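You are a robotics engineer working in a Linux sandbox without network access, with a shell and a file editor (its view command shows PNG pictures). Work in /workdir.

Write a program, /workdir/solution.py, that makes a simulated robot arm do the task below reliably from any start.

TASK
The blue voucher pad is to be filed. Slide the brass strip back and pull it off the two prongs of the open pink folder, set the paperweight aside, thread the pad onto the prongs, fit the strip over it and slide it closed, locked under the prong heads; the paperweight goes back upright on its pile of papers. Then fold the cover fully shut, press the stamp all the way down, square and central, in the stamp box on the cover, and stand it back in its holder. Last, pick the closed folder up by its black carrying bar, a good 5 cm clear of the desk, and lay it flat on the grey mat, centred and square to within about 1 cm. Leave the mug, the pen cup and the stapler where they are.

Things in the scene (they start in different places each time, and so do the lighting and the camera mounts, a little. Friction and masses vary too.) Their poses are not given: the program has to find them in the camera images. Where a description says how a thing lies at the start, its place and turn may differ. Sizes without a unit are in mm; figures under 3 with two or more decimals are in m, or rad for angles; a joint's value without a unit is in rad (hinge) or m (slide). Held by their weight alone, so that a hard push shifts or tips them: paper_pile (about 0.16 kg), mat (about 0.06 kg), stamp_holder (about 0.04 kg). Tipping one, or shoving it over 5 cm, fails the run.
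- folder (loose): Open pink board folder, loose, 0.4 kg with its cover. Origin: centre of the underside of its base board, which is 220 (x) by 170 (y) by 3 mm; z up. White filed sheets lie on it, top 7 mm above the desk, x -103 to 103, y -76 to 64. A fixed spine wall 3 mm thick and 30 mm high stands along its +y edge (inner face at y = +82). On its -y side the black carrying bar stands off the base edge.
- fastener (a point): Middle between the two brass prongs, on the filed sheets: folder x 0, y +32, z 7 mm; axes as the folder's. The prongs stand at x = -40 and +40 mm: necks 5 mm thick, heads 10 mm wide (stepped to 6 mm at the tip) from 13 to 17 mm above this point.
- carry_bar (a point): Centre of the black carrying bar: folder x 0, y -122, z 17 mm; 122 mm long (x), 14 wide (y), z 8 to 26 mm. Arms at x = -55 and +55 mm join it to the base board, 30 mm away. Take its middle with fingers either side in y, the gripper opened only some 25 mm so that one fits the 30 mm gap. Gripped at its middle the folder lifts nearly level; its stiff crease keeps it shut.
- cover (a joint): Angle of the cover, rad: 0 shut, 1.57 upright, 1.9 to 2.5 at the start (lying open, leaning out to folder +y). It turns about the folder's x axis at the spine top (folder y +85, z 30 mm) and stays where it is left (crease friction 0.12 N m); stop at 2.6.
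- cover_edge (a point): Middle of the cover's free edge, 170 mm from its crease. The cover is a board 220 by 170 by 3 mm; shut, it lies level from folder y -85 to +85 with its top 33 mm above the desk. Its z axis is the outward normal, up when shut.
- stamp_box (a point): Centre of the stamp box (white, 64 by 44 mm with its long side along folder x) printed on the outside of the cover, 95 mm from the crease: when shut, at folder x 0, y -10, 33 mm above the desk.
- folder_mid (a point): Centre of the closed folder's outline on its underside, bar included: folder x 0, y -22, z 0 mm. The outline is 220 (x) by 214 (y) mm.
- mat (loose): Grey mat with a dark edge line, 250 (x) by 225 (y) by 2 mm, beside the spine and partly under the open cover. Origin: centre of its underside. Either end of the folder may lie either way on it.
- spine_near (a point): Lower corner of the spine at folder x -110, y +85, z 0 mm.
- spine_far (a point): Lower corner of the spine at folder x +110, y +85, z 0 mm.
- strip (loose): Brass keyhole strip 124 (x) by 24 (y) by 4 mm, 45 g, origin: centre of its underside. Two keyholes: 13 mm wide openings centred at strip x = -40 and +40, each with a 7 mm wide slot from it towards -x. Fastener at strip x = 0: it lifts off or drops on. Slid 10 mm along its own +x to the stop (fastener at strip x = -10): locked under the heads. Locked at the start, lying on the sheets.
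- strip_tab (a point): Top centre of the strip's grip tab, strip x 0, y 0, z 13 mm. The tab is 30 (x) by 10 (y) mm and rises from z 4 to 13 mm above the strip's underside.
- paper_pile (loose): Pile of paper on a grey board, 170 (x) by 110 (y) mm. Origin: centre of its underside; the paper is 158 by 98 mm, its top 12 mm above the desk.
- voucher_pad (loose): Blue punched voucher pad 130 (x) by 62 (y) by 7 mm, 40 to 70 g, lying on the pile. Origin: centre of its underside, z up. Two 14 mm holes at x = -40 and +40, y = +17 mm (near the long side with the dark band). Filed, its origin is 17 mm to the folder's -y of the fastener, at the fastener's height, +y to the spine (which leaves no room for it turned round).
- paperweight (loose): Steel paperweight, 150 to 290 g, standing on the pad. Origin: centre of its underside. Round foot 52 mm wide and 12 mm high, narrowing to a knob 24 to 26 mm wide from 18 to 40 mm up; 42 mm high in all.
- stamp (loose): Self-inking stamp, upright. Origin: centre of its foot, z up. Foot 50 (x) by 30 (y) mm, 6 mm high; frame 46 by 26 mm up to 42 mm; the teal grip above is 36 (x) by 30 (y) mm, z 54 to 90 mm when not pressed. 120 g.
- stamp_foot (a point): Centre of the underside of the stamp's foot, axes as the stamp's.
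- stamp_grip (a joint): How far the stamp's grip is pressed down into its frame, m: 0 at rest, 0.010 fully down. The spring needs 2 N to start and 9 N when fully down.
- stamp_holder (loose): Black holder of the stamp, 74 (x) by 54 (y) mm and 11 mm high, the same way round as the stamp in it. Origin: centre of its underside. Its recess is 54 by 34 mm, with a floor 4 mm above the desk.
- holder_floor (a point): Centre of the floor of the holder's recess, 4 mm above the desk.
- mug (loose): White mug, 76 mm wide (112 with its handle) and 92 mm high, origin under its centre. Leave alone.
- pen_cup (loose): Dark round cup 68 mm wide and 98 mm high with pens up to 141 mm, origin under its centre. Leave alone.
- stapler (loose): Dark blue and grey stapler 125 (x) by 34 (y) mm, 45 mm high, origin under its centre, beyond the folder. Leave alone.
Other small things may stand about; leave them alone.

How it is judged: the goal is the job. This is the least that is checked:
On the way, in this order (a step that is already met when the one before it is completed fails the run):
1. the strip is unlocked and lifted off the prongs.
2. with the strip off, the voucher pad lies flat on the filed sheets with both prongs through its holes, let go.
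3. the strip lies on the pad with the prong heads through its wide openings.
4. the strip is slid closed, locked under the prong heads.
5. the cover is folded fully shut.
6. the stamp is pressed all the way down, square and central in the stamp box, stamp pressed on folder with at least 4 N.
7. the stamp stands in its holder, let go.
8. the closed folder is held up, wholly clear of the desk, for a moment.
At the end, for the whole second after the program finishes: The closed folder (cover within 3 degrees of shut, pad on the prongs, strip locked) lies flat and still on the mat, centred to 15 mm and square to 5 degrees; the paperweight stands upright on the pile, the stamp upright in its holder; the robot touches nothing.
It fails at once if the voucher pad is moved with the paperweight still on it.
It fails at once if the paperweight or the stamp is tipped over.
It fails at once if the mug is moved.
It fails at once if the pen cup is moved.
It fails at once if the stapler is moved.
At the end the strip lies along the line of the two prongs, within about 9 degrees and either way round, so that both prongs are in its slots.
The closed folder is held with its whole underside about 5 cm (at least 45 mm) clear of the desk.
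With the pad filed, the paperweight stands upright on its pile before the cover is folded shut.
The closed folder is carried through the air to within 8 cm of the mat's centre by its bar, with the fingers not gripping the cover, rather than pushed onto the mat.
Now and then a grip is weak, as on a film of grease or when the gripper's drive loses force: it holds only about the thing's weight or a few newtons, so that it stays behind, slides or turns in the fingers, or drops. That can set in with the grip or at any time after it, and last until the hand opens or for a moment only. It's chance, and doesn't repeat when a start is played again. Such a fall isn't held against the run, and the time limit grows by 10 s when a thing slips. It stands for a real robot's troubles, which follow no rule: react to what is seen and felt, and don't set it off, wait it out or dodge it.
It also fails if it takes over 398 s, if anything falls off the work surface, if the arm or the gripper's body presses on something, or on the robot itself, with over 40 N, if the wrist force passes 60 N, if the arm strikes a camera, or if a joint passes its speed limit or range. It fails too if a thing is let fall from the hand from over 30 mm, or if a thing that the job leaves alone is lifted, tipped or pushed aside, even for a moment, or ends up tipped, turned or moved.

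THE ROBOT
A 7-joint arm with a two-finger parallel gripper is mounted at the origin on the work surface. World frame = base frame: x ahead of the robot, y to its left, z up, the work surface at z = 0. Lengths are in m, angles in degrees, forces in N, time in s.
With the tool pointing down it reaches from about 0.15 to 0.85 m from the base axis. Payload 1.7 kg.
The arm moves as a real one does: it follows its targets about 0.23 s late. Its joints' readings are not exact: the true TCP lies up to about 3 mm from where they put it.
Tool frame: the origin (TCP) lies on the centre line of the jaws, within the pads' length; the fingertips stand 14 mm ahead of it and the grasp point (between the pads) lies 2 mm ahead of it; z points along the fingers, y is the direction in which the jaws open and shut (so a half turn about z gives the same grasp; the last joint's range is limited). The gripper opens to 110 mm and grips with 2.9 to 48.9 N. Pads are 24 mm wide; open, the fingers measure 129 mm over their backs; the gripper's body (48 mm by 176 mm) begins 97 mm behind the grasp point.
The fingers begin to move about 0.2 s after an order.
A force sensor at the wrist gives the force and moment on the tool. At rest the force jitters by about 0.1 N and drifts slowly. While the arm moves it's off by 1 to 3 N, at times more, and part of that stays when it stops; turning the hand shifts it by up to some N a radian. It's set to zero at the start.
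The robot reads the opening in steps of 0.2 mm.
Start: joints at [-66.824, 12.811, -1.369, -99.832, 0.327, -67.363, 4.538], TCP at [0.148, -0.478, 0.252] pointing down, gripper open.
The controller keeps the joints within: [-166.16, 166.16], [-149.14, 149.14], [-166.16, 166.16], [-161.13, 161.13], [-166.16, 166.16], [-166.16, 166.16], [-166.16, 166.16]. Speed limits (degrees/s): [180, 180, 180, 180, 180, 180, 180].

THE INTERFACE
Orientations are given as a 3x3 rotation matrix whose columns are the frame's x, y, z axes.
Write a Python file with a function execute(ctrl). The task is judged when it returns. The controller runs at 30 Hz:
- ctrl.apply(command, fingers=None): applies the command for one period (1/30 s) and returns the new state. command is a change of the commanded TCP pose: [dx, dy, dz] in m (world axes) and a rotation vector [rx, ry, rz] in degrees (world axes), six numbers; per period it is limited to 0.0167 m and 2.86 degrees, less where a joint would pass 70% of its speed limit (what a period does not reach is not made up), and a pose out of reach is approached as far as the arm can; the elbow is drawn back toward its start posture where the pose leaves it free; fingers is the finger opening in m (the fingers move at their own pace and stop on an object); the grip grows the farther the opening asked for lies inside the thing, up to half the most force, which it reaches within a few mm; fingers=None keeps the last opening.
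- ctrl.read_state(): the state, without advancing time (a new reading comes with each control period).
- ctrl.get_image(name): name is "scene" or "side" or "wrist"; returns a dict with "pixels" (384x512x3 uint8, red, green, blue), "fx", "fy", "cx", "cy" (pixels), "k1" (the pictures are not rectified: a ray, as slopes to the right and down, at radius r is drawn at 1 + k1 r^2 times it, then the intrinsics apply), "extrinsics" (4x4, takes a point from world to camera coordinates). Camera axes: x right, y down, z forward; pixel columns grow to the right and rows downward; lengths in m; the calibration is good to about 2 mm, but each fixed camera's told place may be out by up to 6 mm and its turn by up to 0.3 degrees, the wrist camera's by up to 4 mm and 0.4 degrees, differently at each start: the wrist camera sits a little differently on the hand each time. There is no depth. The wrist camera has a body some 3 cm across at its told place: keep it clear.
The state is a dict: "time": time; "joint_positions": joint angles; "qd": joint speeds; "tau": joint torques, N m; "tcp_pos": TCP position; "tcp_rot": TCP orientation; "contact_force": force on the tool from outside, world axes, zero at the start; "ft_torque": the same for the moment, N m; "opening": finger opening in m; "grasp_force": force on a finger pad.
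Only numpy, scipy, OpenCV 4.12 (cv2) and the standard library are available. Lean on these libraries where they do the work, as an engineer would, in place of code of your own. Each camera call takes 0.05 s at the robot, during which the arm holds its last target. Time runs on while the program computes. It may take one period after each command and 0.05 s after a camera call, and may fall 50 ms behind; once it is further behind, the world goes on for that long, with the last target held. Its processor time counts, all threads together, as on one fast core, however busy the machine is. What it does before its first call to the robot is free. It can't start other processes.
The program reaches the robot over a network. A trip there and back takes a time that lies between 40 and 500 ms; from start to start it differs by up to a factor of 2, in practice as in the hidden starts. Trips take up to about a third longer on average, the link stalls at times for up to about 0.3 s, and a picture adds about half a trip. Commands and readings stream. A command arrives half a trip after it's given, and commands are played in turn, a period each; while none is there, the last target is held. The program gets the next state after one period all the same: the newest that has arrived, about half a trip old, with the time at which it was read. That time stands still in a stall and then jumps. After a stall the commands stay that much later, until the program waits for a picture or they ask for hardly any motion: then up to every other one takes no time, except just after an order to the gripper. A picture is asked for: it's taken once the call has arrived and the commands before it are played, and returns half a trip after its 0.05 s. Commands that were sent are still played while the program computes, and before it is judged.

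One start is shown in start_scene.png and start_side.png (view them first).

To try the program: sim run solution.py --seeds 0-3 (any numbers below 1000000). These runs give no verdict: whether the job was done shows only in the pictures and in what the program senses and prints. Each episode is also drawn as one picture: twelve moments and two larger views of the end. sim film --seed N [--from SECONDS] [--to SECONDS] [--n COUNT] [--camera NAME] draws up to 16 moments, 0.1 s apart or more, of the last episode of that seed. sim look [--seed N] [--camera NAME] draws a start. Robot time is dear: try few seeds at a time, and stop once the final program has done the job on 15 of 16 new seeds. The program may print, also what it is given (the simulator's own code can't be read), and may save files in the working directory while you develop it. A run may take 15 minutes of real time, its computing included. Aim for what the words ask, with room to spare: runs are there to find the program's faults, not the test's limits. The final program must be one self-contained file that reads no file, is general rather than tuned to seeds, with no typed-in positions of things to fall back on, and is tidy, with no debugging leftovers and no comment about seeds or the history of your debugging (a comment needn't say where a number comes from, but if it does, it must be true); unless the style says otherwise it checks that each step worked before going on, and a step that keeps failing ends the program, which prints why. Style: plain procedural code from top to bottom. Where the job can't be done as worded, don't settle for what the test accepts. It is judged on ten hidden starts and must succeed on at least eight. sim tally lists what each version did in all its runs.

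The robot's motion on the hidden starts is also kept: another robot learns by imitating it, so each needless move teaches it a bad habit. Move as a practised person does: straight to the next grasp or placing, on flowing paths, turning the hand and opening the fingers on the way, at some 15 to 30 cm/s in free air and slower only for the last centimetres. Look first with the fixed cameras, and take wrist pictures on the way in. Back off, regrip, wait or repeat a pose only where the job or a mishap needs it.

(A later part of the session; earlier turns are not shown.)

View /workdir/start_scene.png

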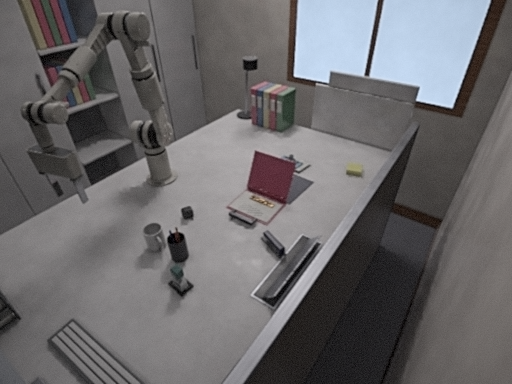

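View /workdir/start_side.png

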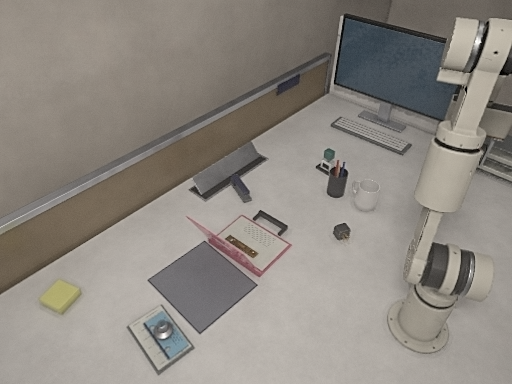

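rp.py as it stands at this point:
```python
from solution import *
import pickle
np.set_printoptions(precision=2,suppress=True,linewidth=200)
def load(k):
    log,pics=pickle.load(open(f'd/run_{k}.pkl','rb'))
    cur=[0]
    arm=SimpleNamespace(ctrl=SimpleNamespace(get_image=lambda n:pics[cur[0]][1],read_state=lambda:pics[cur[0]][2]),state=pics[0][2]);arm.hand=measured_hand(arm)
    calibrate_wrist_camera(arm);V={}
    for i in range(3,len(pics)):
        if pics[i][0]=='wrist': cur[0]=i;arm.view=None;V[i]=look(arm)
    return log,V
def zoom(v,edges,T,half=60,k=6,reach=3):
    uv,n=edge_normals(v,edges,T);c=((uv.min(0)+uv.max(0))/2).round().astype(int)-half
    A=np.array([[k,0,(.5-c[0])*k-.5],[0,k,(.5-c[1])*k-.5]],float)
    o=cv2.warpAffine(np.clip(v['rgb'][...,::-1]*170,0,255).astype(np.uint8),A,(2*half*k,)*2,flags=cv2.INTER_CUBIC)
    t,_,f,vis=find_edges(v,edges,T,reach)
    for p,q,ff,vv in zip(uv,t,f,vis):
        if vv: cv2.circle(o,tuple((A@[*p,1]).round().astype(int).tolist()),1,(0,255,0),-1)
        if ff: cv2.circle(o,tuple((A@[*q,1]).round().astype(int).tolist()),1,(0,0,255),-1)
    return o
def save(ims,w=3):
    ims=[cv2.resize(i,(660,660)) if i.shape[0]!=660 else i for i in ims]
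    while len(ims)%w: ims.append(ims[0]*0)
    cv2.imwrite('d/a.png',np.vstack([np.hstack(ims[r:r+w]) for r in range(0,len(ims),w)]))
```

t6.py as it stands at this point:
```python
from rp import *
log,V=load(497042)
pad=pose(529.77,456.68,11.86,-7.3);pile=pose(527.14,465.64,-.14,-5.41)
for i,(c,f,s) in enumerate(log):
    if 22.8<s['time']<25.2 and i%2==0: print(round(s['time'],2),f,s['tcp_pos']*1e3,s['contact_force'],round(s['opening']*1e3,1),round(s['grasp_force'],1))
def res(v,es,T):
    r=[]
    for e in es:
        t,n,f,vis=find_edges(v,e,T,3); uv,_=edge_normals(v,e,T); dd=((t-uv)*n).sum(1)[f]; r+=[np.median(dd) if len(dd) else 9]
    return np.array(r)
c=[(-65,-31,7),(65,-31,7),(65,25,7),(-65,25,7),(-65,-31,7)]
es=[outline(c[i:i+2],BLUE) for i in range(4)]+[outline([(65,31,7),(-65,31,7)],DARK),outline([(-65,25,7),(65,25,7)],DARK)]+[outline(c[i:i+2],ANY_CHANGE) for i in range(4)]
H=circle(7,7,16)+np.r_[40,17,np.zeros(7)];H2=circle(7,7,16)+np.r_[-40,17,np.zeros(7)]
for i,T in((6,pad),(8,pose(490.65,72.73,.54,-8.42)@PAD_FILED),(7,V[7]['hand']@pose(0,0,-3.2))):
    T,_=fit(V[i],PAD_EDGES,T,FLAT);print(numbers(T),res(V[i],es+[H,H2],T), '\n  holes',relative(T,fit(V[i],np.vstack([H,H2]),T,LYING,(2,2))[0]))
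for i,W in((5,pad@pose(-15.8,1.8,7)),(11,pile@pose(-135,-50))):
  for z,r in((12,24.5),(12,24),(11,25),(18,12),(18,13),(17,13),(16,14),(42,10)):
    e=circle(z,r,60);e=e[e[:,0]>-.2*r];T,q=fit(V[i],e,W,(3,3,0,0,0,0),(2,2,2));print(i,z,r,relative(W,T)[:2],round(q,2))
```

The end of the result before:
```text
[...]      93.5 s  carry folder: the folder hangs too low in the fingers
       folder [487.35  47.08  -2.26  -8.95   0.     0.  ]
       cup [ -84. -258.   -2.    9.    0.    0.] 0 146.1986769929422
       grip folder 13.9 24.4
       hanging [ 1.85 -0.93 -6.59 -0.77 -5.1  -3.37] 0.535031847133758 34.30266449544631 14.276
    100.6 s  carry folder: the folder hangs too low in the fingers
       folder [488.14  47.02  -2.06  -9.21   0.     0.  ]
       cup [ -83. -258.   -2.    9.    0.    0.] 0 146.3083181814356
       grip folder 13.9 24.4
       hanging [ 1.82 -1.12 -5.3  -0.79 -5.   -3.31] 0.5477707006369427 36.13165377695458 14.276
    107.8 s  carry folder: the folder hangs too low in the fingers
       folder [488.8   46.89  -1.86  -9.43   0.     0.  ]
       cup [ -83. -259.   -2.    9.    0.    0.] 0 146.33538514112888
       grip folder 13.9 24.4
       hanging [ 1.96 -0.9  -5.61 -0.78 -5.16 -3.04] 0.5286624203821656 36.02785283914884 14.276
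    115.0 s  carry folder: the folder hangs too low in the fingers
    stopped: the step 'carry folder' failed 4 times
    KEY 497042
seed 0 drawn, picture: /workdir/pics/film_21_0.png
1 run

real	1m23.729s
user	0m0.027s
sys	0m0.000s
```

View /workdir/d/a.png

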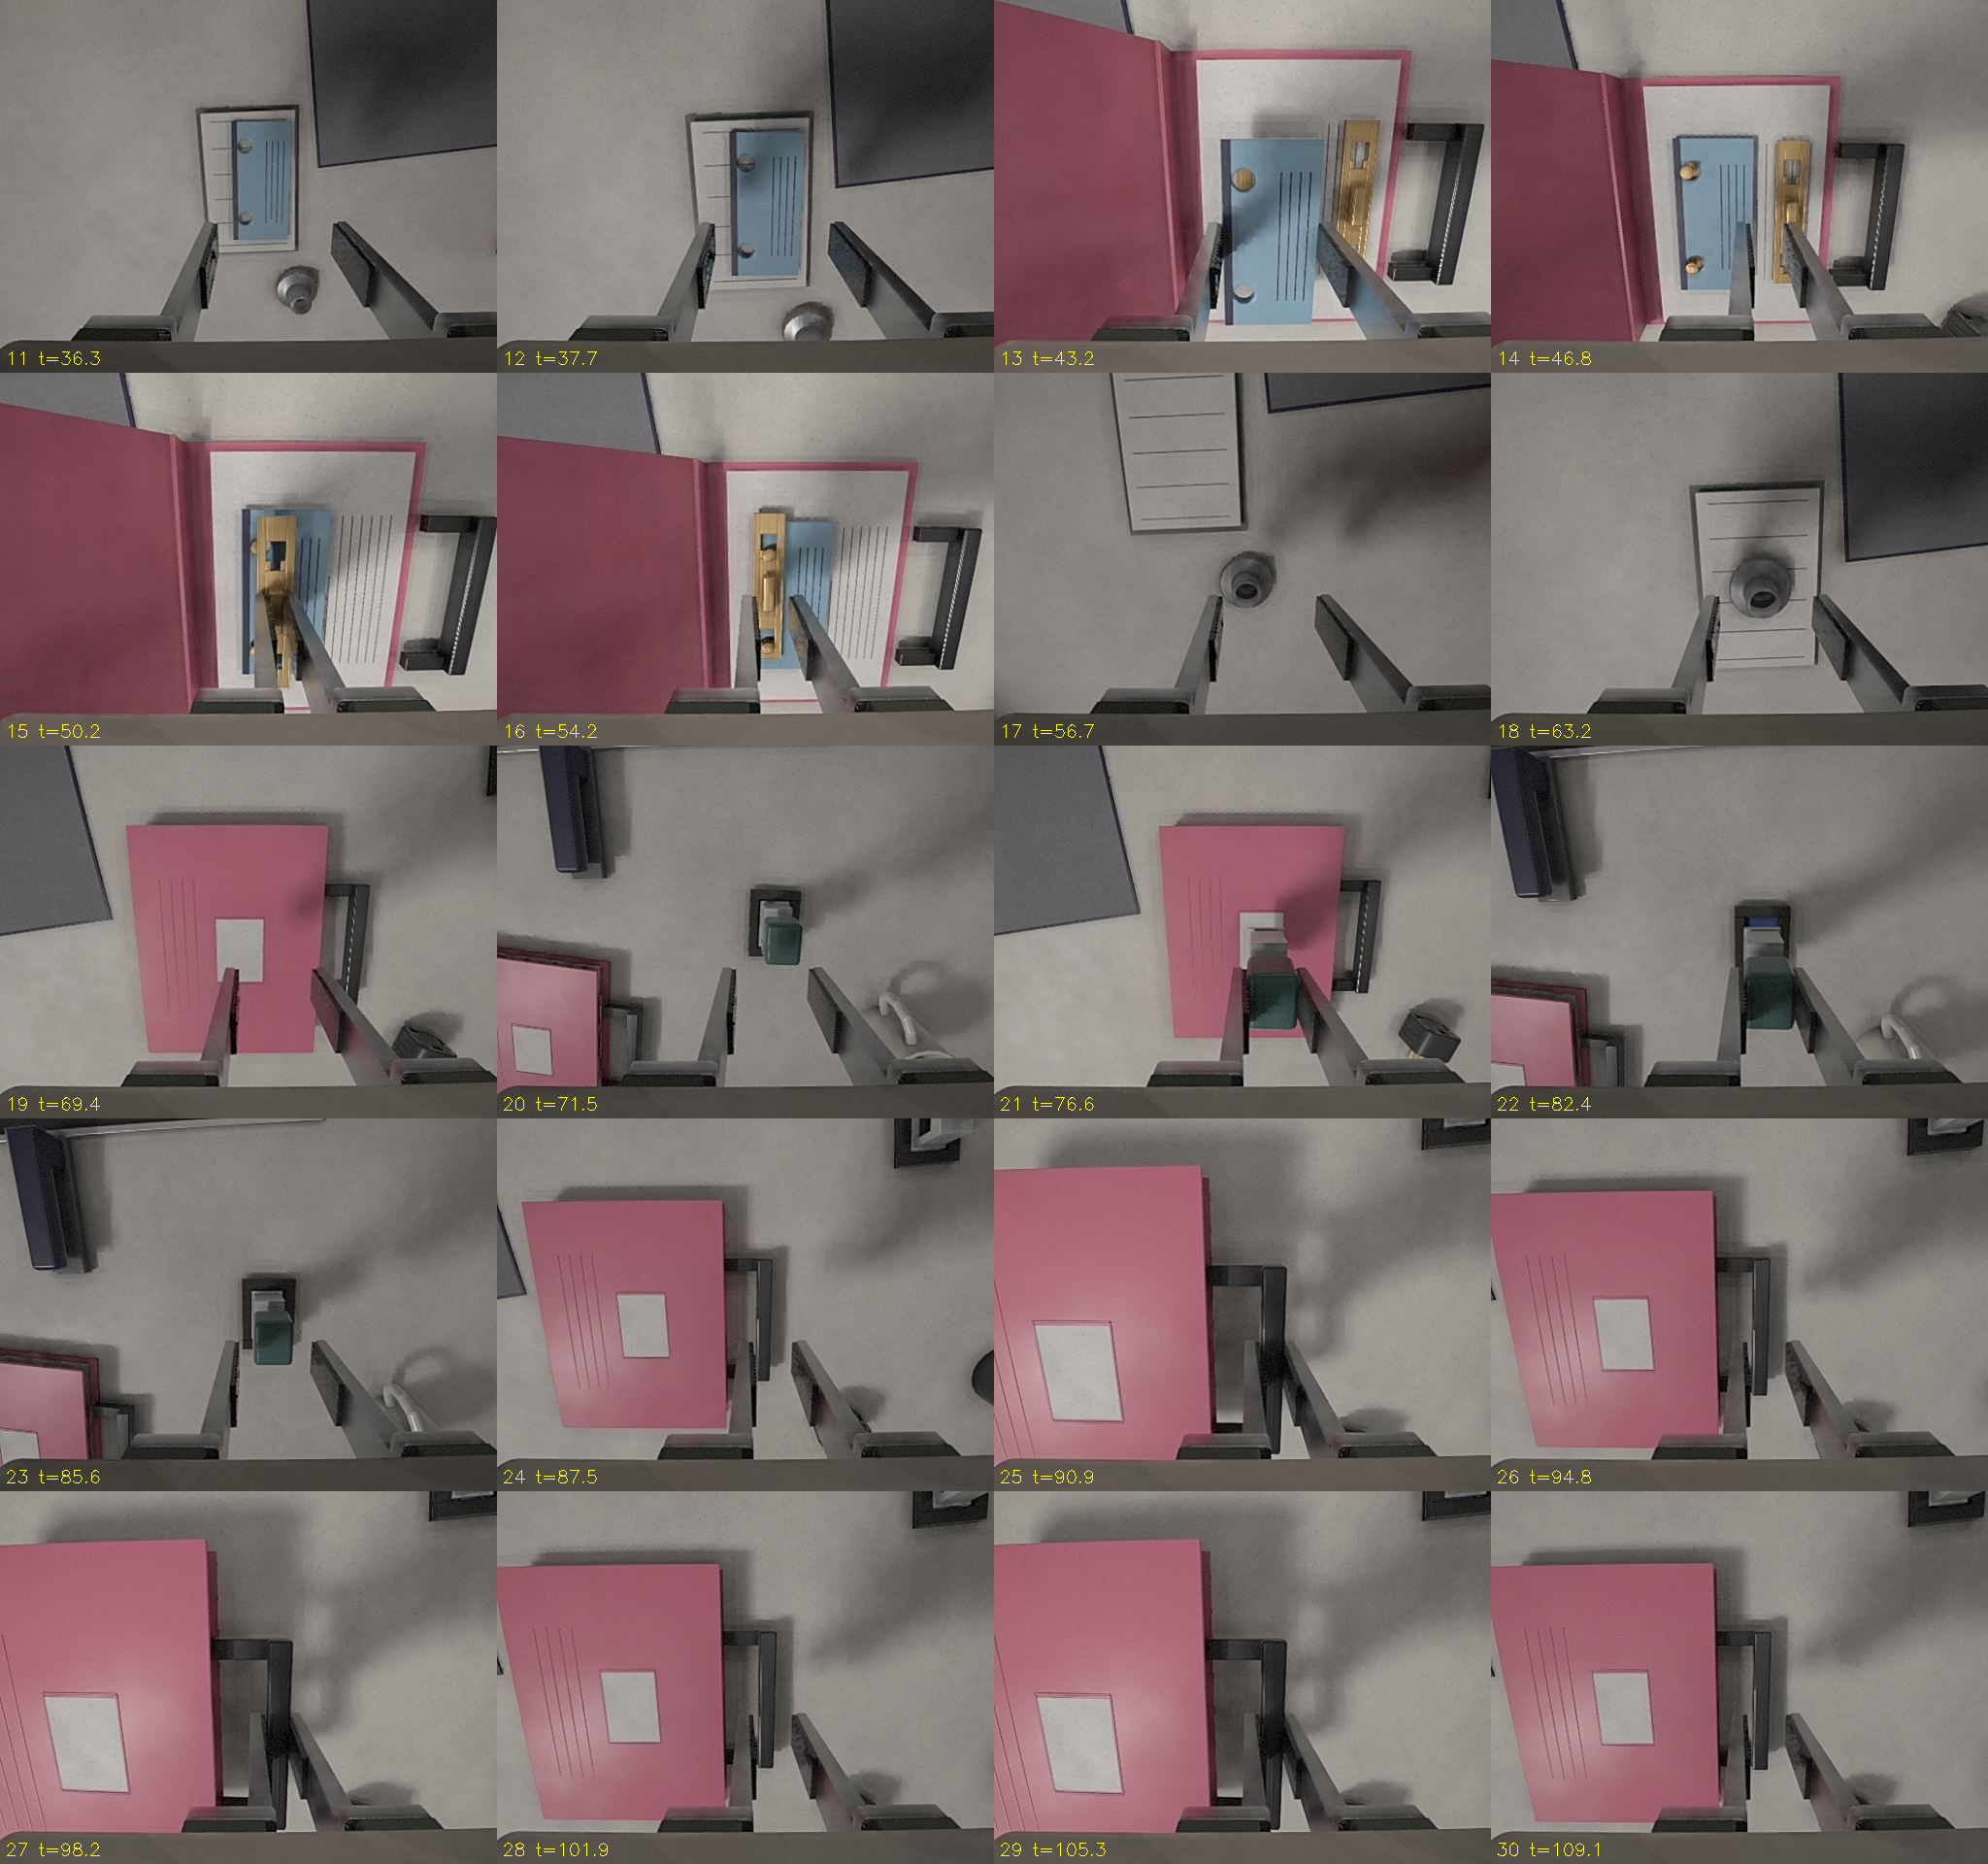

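```bash
cd /workdir; cat > t6.py <<'E'
from rp import *
log,V=load(497042)
F=pose(491.3,73.05,.7,-8.46)
def dump(a,b,k,F):
  for i,(c,f,s) in enumerate(log):
    if a<s['time']<b and i%k==0: print(round(s['time'],2),f,relative(F,measured_hand(SimpleNamespace(state=s))),F[:3,:3].T@s['contact_force'],round(s['opening']*1e3,1),round(s['grasp_force'],1))
  print()
dump(6.3,9.6,2,F);dump(19,21,2,F);dump(63.5,68.5,3,pose(489.78,65.18,.55,-8.35));dump(77,80,3,F)
S=pose(486.21,46.85,0.06,-8.69)
e=V[25]['hand']@pose(0,122,-4)
H=pose(624.86,-244.27,.74,-2.53)
save([zoom(V[24],SHUT_FOLDER_EDGES,S,165,2),zoom(V[24],rectangle(-32,32,-32,12,33,LIGHT,2),S,55,6),zoom(V[25],rectangle(-32,110,-85,12,33,LIGHT,2),e,165,2),zoom(V[20],np.vstack([HOLDER_EDGES]),H,55,6),zoom(V[20],STAMP_EDGES,raised(H,4),33,10),zoom(V[21],STAMP_EDGES,V[21]['hand']@pose(z=-60),55,6)])
E
python3 t6.py; sim film --seed 0 --from 63.5 --to 68 --n 12 --camera side
```

View /workdir/d/a.png

```text
6.33 0.002 [10.08 32.05 12.62 -0.   -0.04 -0.  ] [-4.59 -2.58 -0.05] 22.1 0.0
6.4 0.002 [10.08 32.01 12.52 -0.01 -0.03 -0.  ] [-4.69 -2.63 -0.1 ] 22.1 0.0
6.47 0.002 [10.01 32.02 12.38 -0.   -0.03 -0.  ] [-4.79 -2.23  0.25] 22.1 0.0
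6.53 0.002 [ 9.99 31.97 12.36 -0.01 -0.02 -0.01] [-4.75 -2.53 -0.15] 19.4 0.0
6.6 0.002 [10.01 31.93 12.29 -0.02 -0.02 -0.  ] [-4.77 -2.2   0.53] 9.8 12.5
6.66 0.002 [10.02 31.93 12.28 -0.02 -0.02 -0.01] [-4.8  -2.42  0.49] 9.8 24.5
6.74 None [10.   31.98 12.31 -0.01 -0.02 -0.  ] [-4.92 -2.47  0.79] 9.8 24.5
6.8 None [ 9.96 31.93 12.27 -0.01 -0.01 -0.01] [-4.89 -2.46  1.21] 9.8 24.5
6.87 None [ 9.99 31.95 12.28 -0.01 -0.01 -0.01] [-4.98 -2.56  1.1 ] 9.8 24.5
6.94 None [10.01 31.95 12.26 -0.01 -0.02 -0.01] [-5.01 -2.52  1.35] 9.8 24.5
7.01 None [ 9.99 31.96 12.28 -0.01 -0.02 -0.01] [-4.96 -2.69  1.77] 9.8 24.5
7.07 None [ 9.96 31.99 12.28 -0.01 -0.02 -0.  ] [-4.99 -2.6   1.8 ] 9.8 24.5
7.14 None [ 9.95 31.95 12.28 -0.01 -0.03 -0.  ] [-4.57 -2.67  1.68] 9.8 24.5
7.21 None [ 9.95 31.99 12.3  -0.01 -0.06  0.  ] [-4.19 -2.65  0.96] 9.8 24.5
7.26 None [ 9.64 32.01 12.29 -0.02 -0.05  0.01] [-4.43 -2.6   0.26] 9.8 24.4
7.34 None [ 9.09 32.31 12.3  -0.02 -0.06  0.02] [-3.84 -2.94  1.22] 9.8 24.5
7.41 None [ 8.76 32.36 12.29 -0.01 -0.12  0.03] [-3.31 -2.71  2.73] 9.8 24.5
7.47 None [ 7.36 32.39 12.27 -0.02 -0.1   0.03] [-3.09 -2.43  2.77] 9.8 24.5
7.91 None [ 0.07 31.93 12.29 -0.01  0.04 -0.02] [-4.16 -2.44  0.49] 9.8 24.5
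7.99 None [-0.11 31.92 12.29 -0.01  0.04 -0.02] [-4.25 -2.64  0.05] 9.8 24.4
8.06 None [-0.17 31.91 12.34 -0.01  0.04 -0.02] [-4.22 -2.44 -0.29] 9.8 24.5
8.12 None [-0.24 31.93 12.31 -0.01  0.04 -0.02] [-4.43 -2.43 -0.29] 9.8 24.4
8.18 None [-0.23 31.88 12.33 -0.02  0.04 -0.02] [-4.29 -2.32 -0.31] 9.8 24.4
8.25 None [-0.37 31.81 12.34 -0.01  0.05 -0.02] [-4.38 -2.6  -0.23] 9.8 24.5
8.32 None [-0.45 31.74 12.48 -0.02  0.04 -0.02] [-4.46 -2.38 -0.44] 9.8 24.4
8.39 None [-0.66 31.63 12.91 -0.02  0.04 -0.01] [-4.61 -2.74 -0.5 ] 9.8 24.5
8.45 None [-0.89 31.47 13.76 -0.02  0.07 -0.03] [-4.85 -2.53 -0.35] 9.8 24.4
8.53 None [-0.41 31.62 14.7  -0.02  0.01 -0.02] [-4.59 -2.39 -0.46] 9.8 24.4
8.57 None [-0.26 31.69 14.85 -0.01 -0.01 -0.01] [-4.59 -2.63 -0.39] 9.8 24.4
8.64 None [-0.04 31.7  14.69 -0.02 -0.04 -0.  ] [-4.71 -2.75 -0.6 ] 9.8 24.4
8.72 None [ 0.11 31.81 14.74 -0.02 -0.06  0.01] [-4.48 -2.54 -0.4 ] 9.8 24.4
8.78 None [ 0.15 31.91 15.07 -0.01 -0.04  0.01] [-4.24 -2.35 -0.8 ] 9.8 24.5
8.85 None [-0.11 31.78 16.1  -0.02  0.03 -0.02] [-4.84 -2.47 -0.85] 9.8 24.4
8.93 None [-0.   31.78 17.62 -0.02  0.02 -0.02] [-4.82 -2.71 -0.14] 9.8 24.4
8.99 None [ 0.2  31.87 18.32 -0.02 -0.01 -0.  ] [-4.74 -2.73 -0.09] 9.8 24.5
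9.06 None [ 0.21 31.85 18.47 -0.01 -0.03 -0.  ] [-4.84 -2.65 -0.41] 9.8 24.4
9.12 None [ 0.14 31.79 18.05 -0.02 -0.03 -0.  ] [-4.78 -2.63 -0.03] 9.8 24.4
9.19 None [ 0.3  31.89 17.   -0.01 -0.06  0.01] [-4.67 -2.97 -0.3 ] 9.8 24.4
9.26 None [ 0.21 31.84 15.72 -0.01 -0.04  0.  ] [-4.79 -2.72 -0.28] 9.8 24.5
9.3 None [ 0.18 31.84 15.01 -0.02 -0.03  0.  ] [-4.64 -2.76 -0.43] 9.8 24.5
9.38 None [ 0.11 31.8  13.89 -0.01 -0.01 -0.01] [-4.48 -2.48 -0.33] 9.8 24.5
9.45 None [-0.09 31.73 13.09 -0.02  0.01 -0.01] [-4.71 -2.6  -0.49] 9.8 24.4
9.52 None [-0.01 31.75 12.69 -0.01  0.01 -0.01] [-4.7  -2.74 -0.59] 9.8 24.5
9.59 0.022 [ 0.05 31.78 12.47 -0.02 -0.   -0.01] [-4.54 -2.65 -0.41] 9.8 24.5

19.01 None [-0.   31.87 12.33  0.01 -0.   -0.01] [-4.8  -2.72 -0.61] 9.8 24.4
19.05 None [-0.04 31.88 12.33  0.02  0.   -0.02] [-4.49 -2.79 -0.39] 9.8 24.4
19.13 None [-0.09 31.84 12.33  0.01  0.01 -0.02] [-4.5  -2.7  -0.33] 9.8 24.4
19.21 None [-0.41 31.81 12.33  0.03  0.07 -0.03] [-4.58 -2.64 -0.14] 9.8 24.5
19.27 None [-1.27 31.4  12.45  0.04  0.25 -0.08] [-5.02 -2.4  -0.2 ] 9.8 24.4
19.33 None [-1.61 30.89 13.22  0.01  0.53 -0.12] [-5.3  -2.96 -1.11] 9.8 24.4
19.41 None [-1.16 31.07 14.77 -0.01  0.97 -0.1 ] [-4.91 -2.68 -0.64] 9.8 24.4
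19.46 None [-0.82 31.38 15.94 -0.01  1.35 -0.07] [-4.95 -2.46 -0.36] 9.8 24.4
19.53 None [-0.33 31.65 17.85 -0.02  1.96 -0.04] [-4.75 -2.58 -0.42] 9.8 24.4
19.61 None [-0.06 31.66 19.68 -0.05  2.48 -0.02] [-4.42 -2.12 -0.6 ] 9.8 24.4
19.67 None [-0.06 31.5  20.89 -0.07  2.78 -0.02] [-4.84 -2.24 -0.39] 9.8 24.4
19.74 None [-0.46 31.3  22.05 -0.08  3.09 -0.05] [-4.92 -2.69 -0.18] 9.8 24.4
19.78 None [-0.69 31.25 22.82 -0.07  3.21 -0.06] [-4.47 -2.42 -0.22] 9.8 24.4
19.88 None [-0.75 31.34 24.83 -0.06  3.31 -0.05] [-5.05 -2.87 -0.43] 9.8 24.4
19.93 None [-0.72 31.42 26.03 -0.05  3.32 -0.04] [-4.79 -2.46 -0.38] 9.8 24.4
19.98 None [-0.61 31.53 26.93 -0.05  3.32 -0.03] [-4.8  -2.76 -0.16] 9.8 24.4
20.07 None [-0.54 31.61 27.85 -0.04  3.32 -0.02] [-4.5  -2.52 -0.37] 9.8 24.5
20.14 None [-0.5  31.65 28.35 -0.04  3.32 -0.01] [-4.77 -2.72 -0.09] 9.8 24.4
20.2 None [-0.55 31.65 28.5  -0.04  3.32 -0.02] [-4.54 -2.6  -0.06] 9.8 24.4
20.27 None [-0.53 31.61 28.64 -0.04  3.33 -0.02] [-4.71 -2.63 -0.25] 9.8 24.4
20.34 None [-0.47 31.63 28.75 -0.04  3.32 -0.01] [-4.54 -2.62 -0.14] 9.8 24.4
20.41 None [-0.51 31.59 28.74 -0.04  3.33 -0.01] [-4.9  -2.26 -0.16] 9.8 24.5
20.48 None [-0.47 31.62 28.79 -0.04  3.32 -0.01] [-4.59 -2.47 -0.19] 9.8 24.4
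20.54 None [-0.5  31.6  28.94 -0.04  3.33 -0.01] [-4.64 -2.54 -0.11] 9.8 24.5
20.61 None [-0.53 31.51 29.48 -0.03  3.33 -0.01] [-4.56 -2.36 -0.41] 9.8 24.4
20.68 None [-0.3  31.14 30.69  0.02  3.27  0.02] [-4.58 -2.32 -0.74] 9.8 24.4
20.73 None [ 0.27 30.44 32.07  0.07  3.15  0.09] [-4.7  -1.94 -0.64] 9.8 24.4
20.8 None [ 0.1  26.83 33.95  0.12  3.03  0.12] [-4.8  -2.19  0.03] 9.8 24.5
20.88 None [-0.05 19.85 35.07  0.05  2.77  0.12] [-4.37 -2.38 -0.06] 9.8 24.4
20.94 None [-0.06 11.84 35.43  0.01  2.48  0.07] [-5.01 -2.98 -0.2 ] 9.8 24.4

63.57 0.0 [-21.   401.29  77.42   1.02  -0.01   0.02] [-4.59 -2.24 -0.08] 61.9 0.0
63.67 0.0 [-21.16 397.84  79.29   1.09   0.04   0.04] [-4.53 -1.92 -0.32] 52.1 0.0
63.76 0.0 [-20.9  390.1   81.81   1.12   0.1    0.05] [-4.37 -1.33 -0.93] 39.3 0.0
63.85 0.0 [-18.53 374.76  87.3    1.     0.07   0.01] [-4.62 -1.87 -0.95] 24.7 0.0
63.98 0.0 [-14.12 347.71  97.65   0.76   0.02  -0.02] [-5.12 -1.8   0.47] 5.1 0.0
64.08 0.0 [-10.69 323.94 106.66   0.59  -0.    -0.01] [-5.27 -1.77  0.27] 0.7 0.0
64.17 0.0 [ -7.37 299.34 115.77   0.42  -0.01  -0.01] [-4.59 -1.46  0.23] 0.5 0.0
64.28 0.0 [ -4.14 274.61 124.71   0.26  -0.03  -0.  ] [-5.52 -2.35  0.2 ] 0.5 0.0
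64.38 0.0 [ -1.41 250.7  132.4    0.11  -0.06   0.01] [-5.21 -1.87  0.8 ] 0.5 0.0
64.47 0.0 [  0.18 228.66 138.09   0.02  -0.07   0.02] [-4.68 -2.82  0.01] 0.5 0.0
64.57 0.0 [  0.73 210.03 142.21  -0.02  -0.06   0.01] [-4.78 -1.7   0.47] 0.5 0.0
64.67 0.0 [  1.   191.57 147.16  -0.03  -0.05   0.03] [-5.44  0.43  3.48] 0.5 2.1
64.78 0.0 [  1.32 173.19 154.43   0.02  -0.1    0.09] [-5.04 -0.82  0.95] 0.5 0.7
64.87 0.0 [  1.25 156.65 160.55   0.01  -0.07   0.05] [-4.66 -1.07  0.75] 0.5 0.6
64.97 0.0 [  1.45 137.16 167.18   0.    -0.1    0.05] [-4.74 -0.38  2.62] 0.5 0.8
65.06 0.0 [  1.58 122.03 171.06   0.    -0.12   0.07] [-5.17 -0.7   1.9 ] 0.5 0.7
65.17 0.0 [  1.22  99.84 173.76  -0.    -0.05   0.  ] [-4.54 -1.91  1.9 ] 0.5 0.5
65.28 0.0 [  1.02  81.03 173.31  -0.02  -0.02  -0.01] [-4.67 -2.29  1.44] 0.5 0.4
65.36 0.0 [  1.    65.65 171.11  -0.03  -0.02  -0.01] [-4.72 -1.31  1.44] 0.5 0.5
65.47 0.0 [  1.01  46.2  165.86  -0.03  -0.02  -0.  ] [-4.57 -1.13  1.31] 0.5 0.5
65.57 0.0 [  1.01  29.   158.65  -0.05  -0.03  -0.  ] [-4.66 -2.17  2.18] 0.5 0.5
65.57 0.0 [  1.01  29.   158.65  -0.05  -0.03  -0.  ] [-4.66 -2.17  2.18] 0.5 0.5
65.78 0.0 [  1.13  -3.01 137.55  -0.07  -0.12   0.03] [-3.74 -2.36  2.08] 0.5 0.5
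65.88 0.0 [  0.76 -14.66 126.19  -0.14  -0.06  -0.02] [-3.72 -2.92  1.16] 0.5 0.4
65.97 0.0 [  0.58 -20.7  118.73  -0.09  -0.01  -0.01] [-5.04 -2.02  1.55] 0.5 0.4
66.08 0.0 [  1.23 -26.49 109.21   0.01  -0.12   0.04] [-4.46 -2.56  2.09] 0.5 0.4
66.17 0.0 [  1.17 -34.01  95.65   0.01  -0.09   0.01] [-5.14 -2.97  1.5 ] 0.5 0.4
66.26 0.0 [  1.03 -39.94  83.85  -0.06  -0.05  -0.03] [-4.59 -3.59  1.26] 0.5 0.4
66.38 0.0 [  0.74 -45.71  70.04  -0.15  -0.01  -0.05] [-4.31 -1.66  0.18] 0.5 0.3
66.46 0.0 [  0.69 -47.74  62.95  -0.11   0.    -0.06] [-4.37 -2.47  0.48] 0.5 0.3
66.57 None [  0.58 -49.28  56.18  -0.08  -0.    -0.05] [-4.4  -3.19  0.41] 0.5 0.3
66.66 None [  0.61 -50.04  51.51  -0.06  -0.02  -0.03] [-4.14 -3.11  1.19] 0.5 0.3
66.78 None [  0.54 -50.73  46.56  -0.04  -0.02  -0.02] [-4.17 -3.07  0.48] 0.5 0.3
66.88 None [  0.51 -51.06  43.66  -0.05  -0.01  -0.01] [-4.37 -2.69  0.79] 0.5 0.3
66.97 None [  0.44 -51.13  42.11  -0.07  -0.01   0.02] [-4.15 -2.78  0.55] 0.5 0.3
67.07 None [  0.41 -51.12  41.44  -0.07  -0.01   0.04] [-4.14 -2.85  0.75] 0.5 0.3
67.17 None [  0.38 -51.16  40.78  -0.05  -0.01   0.04] [-4.33 -2.49  0.88] 0.5 0.3
67.28 None [  0.46 -51.24  39.93  -0.04  -0.02   0.03] [-4.7  -2.56  0.93] 0.5 0.3
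67.37 None [  0.43 -51.35  38.85  -0.03  -0.01   0.02] [-4.57 -2.46  0.88] 0.5 0.3
67.46 None [  0.43 -51.43  37.66  -0.03  -0.01   0.01] [-4.46 -2.53  0.87] 0.5 0.3
67.56 None [  0.42 -51.51  36.38  -0.04  -0.01   0.01] [-4.76 -2.21  1.09] 0.5 0.3
67.67 None [  0.43 -51.54  35.08  -0.03  -0.01   0.01] [-4.48 -2.31  0.72] 0.5 0.3
67.78 None [  0.42 -51.6   34.14  -0.03  -0.     0.01] [-4.46 -2.06  0.84] 0.5 0.3
67.87 None [  0.43 -51.68  33.42  -0.04  -0.01   0.  ] [-4.47 -1.89  0.82] 0.5 0.3
67.97 None [  0.44 -51.67  33.21  -0.03   0.     0.  ] [-6.78 -1.8   8.9 ] 0.5 4.2
68.06 0.048 [  0.51 -51.68  33.15  -0.03  -0.     0.  ] [-7.98 -1.5  13.5 ] 0.5 6.5
68.17 0.048 [  0.54 -51.73  33.04  -0.04  -0.01   0.01] [-9.19 -1.45 17.26] 0.5 8.4
68.27 0.048 [  0.53 -51.73  32.99  -0.04  -0.01   0.  ] [-9.8  -1.58 19.32] 0.5 9.4
68.38 0.048 [  0.56 -51.69  32.94  -0.04  -0.     0.01] [-10.42  -1.42  20.85] 0.5 10.3
68.47 0.048 [  0.51 -51.69  33.07  -0.04   0.     0.  ] [-8.96 -1.55 13.92] 0.5 6.8

77.1 None [ -0.18 -36.2  113.06  -0.22  -0.07  -0.02] [-4.93 -2.37 -0.7 ] 30.2 24.0
77.18 None [ -0.13 -36.36 111.84  -0.18  -0.08  -0.05] [-4.73 -2.28 -0.91] 30.2 24.0
77.29 None [ -0.4  -36.27 108.89  -0.18  -0.06  -0.03] [-4.77 -2.61 -0.33] 30.2 24.0
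77.4 None [ -0.77 -36.25 104.75  -0.15  -0.02  -0.03] [-4.36 -2.32 -0.42] 30.2 24.0
77.48 None [ -1.01 -36.22 101.37  -0.13   0.    -0.02] [-4.39 -2.19 -0.9 ] 30.2 24.0
77.6 None [ -1.19 -36.19  97.    -0.1    0.01  -0.02] [-5.1  -2.48 -0.9 ] 30.2 24.0
77.7 None [ -1.23 -36.1   93.75  -0.09   0.    -0.01] [-4.85 -2.43 -0.94] 30.2 24.0
77.78 None [ -1.11 -36.24  91.49  -0.08  -0.01  -0.02] [-5.28 -2.56  2.56] 30.2 24.0
77.9 None [ -1.09 -36.3   88.83  -0.09  -0.02  -0.02] [-5.94 -3.49  5.01] 30.2 24.0
77.99 None [ -1.07 -36.36  87.1   -0.09  -0.03  -0.02] [-6.38 -3.36  5.86] 30.2 24.0
78.09 None [ -1.06 -36.4   85.84  -0.09  -0.03  -0.02] [-6.83 -3.1   6.95] 30.2 24.0
78.19 None [ -1.06 -36.41  85.12  -0.09  -0.03  -0.02] [-6.76 -3.27  7.25] 30.2 24.0
78.28 None [ -1.04 -36.46  84.6   -0.09  -0.04  -0.03] [-6.79 -3.26  7.68] 30.2 24.0
78.4 None [ -1.02 -36.44  84.04  -0.09  -0.04  -0.02] [-7.03 -3.3   8.06] 30.2 24.0
78.5 None [ -1.03 -36.45  83.59  -0.09  -0.04  -0.02] [-7.31 -3.4   8.25] 30.2 24.0
78.6 None [ -1.06 -36.47  83.13  -0.1   -0.04  -0.03] [-7.35 -3.33  8.55] 30.2 24.0
78.69 None [ -1.02 -36.5   82.76  -0.1   -0.04  -0.02] [-7.64 -3.34  8.82] 30.2 24.0
78.79 None [ -1.03 -36.53  82.34  -0.1   -0.04  -0.03] [-7.46 -3.4   9.66] 30.2 24.0
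78.88 None [ -1.02 -36.63  82.18  -0.1   -0.05  -0.03] [-8.01 -3.52 13.73] 30.2 24.0
78.88 None [ -1.02 -36.63  82.18  -0.1   -0.05  -0.03] [-8.01 -3.52 13.73] 30.2 24.0
78.88 None [ -1.02 -36.63  82.18  -0.1   -0.05  -0.03] [-8.01 -3.52 13.73] 30.2 24.0
79.19 None [ -0.93 -37.1   81.8   -0.12  -0.08  -0.06] [-9.54 -4.28 21.05] 30.0 24.0
79.29 None [ -0.9  -37.26  81.7   -0.12  -0.08  -0.07] [-9.75 -4.41 21.03] 30.0 24.1
79.4 None [ -0.89 -37.26  81.67  -0.12  -0.09  -0.07] [-10.12  -4.69  22.03] 30.0 24.1
79.46 None [ -0.95 -37.29  81.67  -0.12  -0.08  -0.07] [-9.76 -4.51 21.63] 30.0 24.1
79.6 None [ -1.04 -37.17  81.85  -0.11  -0.06  -0.07] [-7.82 -4.27 14.81] 30.0 24.1
79.7 None [ -1.09 -37.15  81.97  -0.11  -0.06  -0.07] [-6.98 -4.23 11.74] 30.0 24.1
79.79 None [ -1.16 -37.12  82.03  -0.11  -0.04  -0.07] [-5.95 -4.2   9.29] 30.0 24.2
79.89 None [ -1.21 -37.12  82.75  -0.1   -0.02  -0.08] [-5.42 -3.7   8.59] 30.0 24.2
79.99 None [ -1.29 -37.02  85.31  -0.1    0.    -0.08] [-4.74 -3.76  6.41] 30.0 24.2

picture: /workdir/pics/part_0_0.png
```

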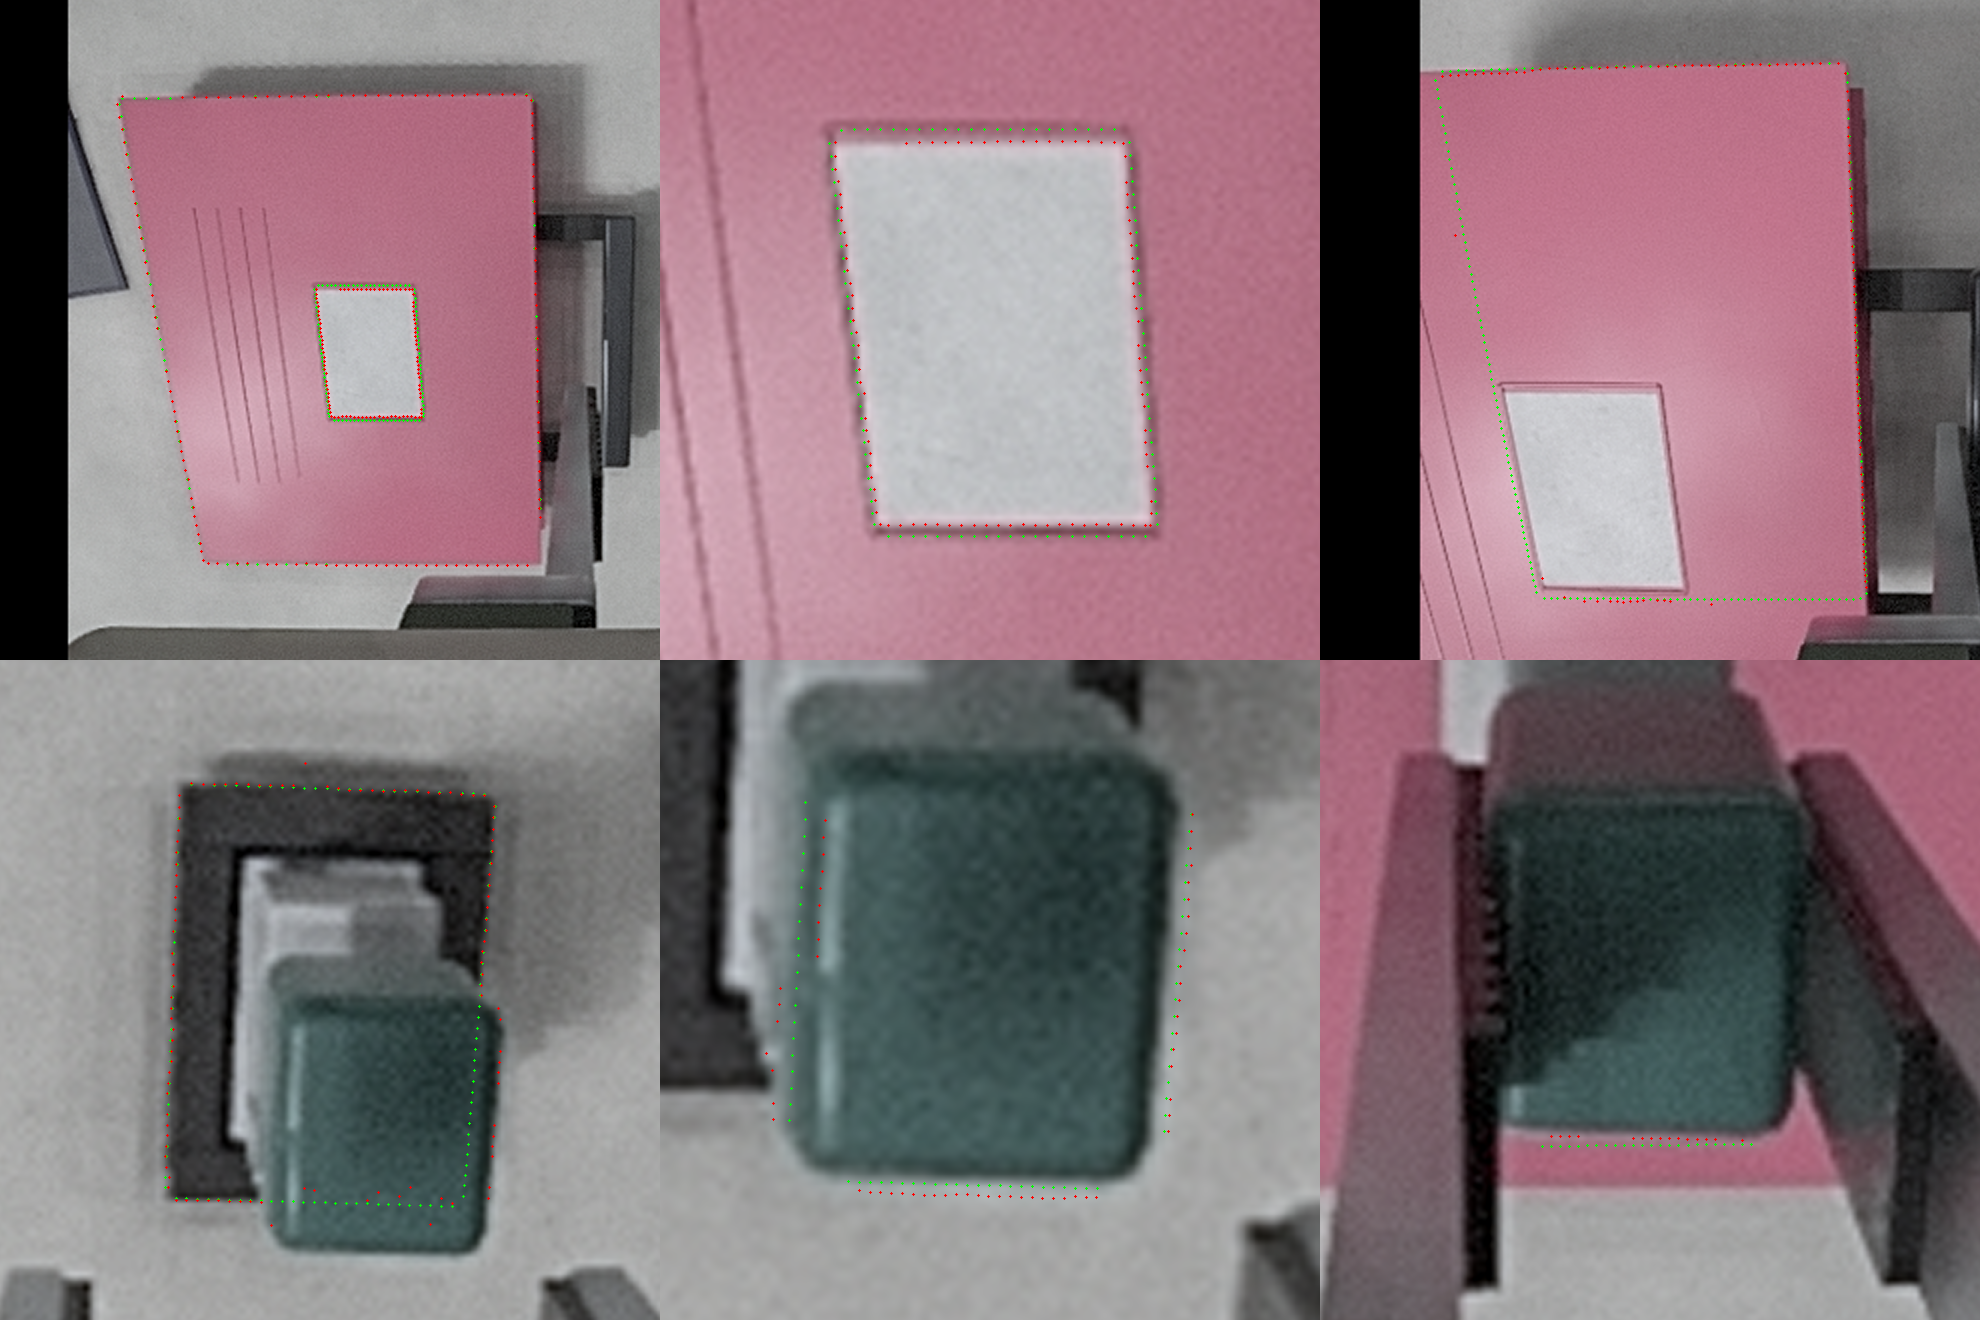

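```bash
cd /workdir; cat >> rp.py <<'E'
def res(v,es,T,reach=3):
    r=[]
    for e in es:
        t,n,f,vis=find_edges(v,e,T,reach); uv,_=edge_normals(v,e,T); dd=((t-uv)*n).sum(1)[f]; r+=[np.median(dd) if len(dd) else 9]
    return np.array(r)
def sides(x0,x1,y0,y1,z,m,sp=2):
    c=[(x0,y0,z),(x1,y0,z),(x1,y1,z),(x0,y1,z),(x0,y0,z)];return [outline(c[i:i+2],m,sp) for i in range(4)]
E
cat > t6.py <<'E'
from rp import *
log,V=load(497042)
C=sides(-110,110,-85,85,33,PINK,5);B=sides(-30,30,-31,11,33,LIGHT)
for i in(19,24,26):
    T,q=fit(V[i],np.vstack(C),pose(486.21,46.85,0.6,-8.69),FLAT);T2,_=fit(V[i],np.vstack(C),T,LYING,(2,2));print(numbers(T),numbers(T2),res(V[i],C,T2),res(V[i],B,T2),res(V[i],sides(-110,110,-85,85,33,ANY_CHANGE),T2))
E=np.vstack(C+B)
for i in(25,27):
    e=V[i]['hand']@pose(0,122,-4)
    T,q=fit(V[i],E,e,LOOSE,(12,8,4,2),pose(0,-122,4));print(relative(e,T),q,res(V[i],C+B,T))
G=sides(-17,17.5,-14.7,14.7,88,DARK,1.5);H=pose(624.86,-244.27,.74,-2.53)
for i in(20,23):
    T,q=fit(V[i],np.vstack(G),raised(H,4),FLAT);print(relative(H,T),q,res(V[i],G,T),res(V[i],G,raised(H,4)))
for i in(21,22):
    e=V[i]['hand']@pose(z=-60);print(res(V[i],G,e))
E
python3 t6.py
```

View /workdir/pics/part_0_0.png

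```text
[487.15  47.22   0.6   -8.67   0.     0.  ] [487.15  47.33   0.17  -8.74   0.     0.  ] [-0.03  0.01 -0.04  0.04] [0.86 0.16 0.09 0.19] [ 0.01  0.07 -0.09 -0.45]
[486.24  46.71   0.6   -8.67   0.     0.  ] [486.23  46.82   0.27  -8.68   0.     0.  ] [ 0.07 -0.04  0.05 -0.03] [ 0.28  0.18  0.36 -0.04] [-0.09 -0.05 -0.11 -0.47]
[486.71  46.57   0.6   -8.78   0.     0.  ] [486.73  46.6    0.48  -8.79   0.     0.  ] [-0.    0.   -0.02  9.  ] [ 0.28  0.23  0.29 -0.13] [-0.1   0.09 -0.24  9.  ]
[ 0.39 -0.2  -2.52  0.03 -0.13 -0.75] 0.8807947019867549 [-0.16  0.1   9.    9.    0.28 -0.06  0.06 -0.01]
[ 0.03 -1.02 -5.5  -0.02 -0.02 -3.15] 0.8289473684210527 [-0.17  0.04  9.    9.    0.4  -0.04  0.03  0.08]
[-0.32  0.62  4.    0.22  0.    0.  ] 0.9166666666666666 [-0.03  0.43  0.    0.37] [-0.87 -0.    0.67  0.69]
[-0.12  1.71  4.   -0.09  0.    0.  ] 0.9166666666666666 [-0.21  0.44 -0.24  0.45] [-2.55  0.22  2.1   0.57]
[ 9.   -1.2   9.   -0.41]
[9.   1.91 9.   0.01]
```

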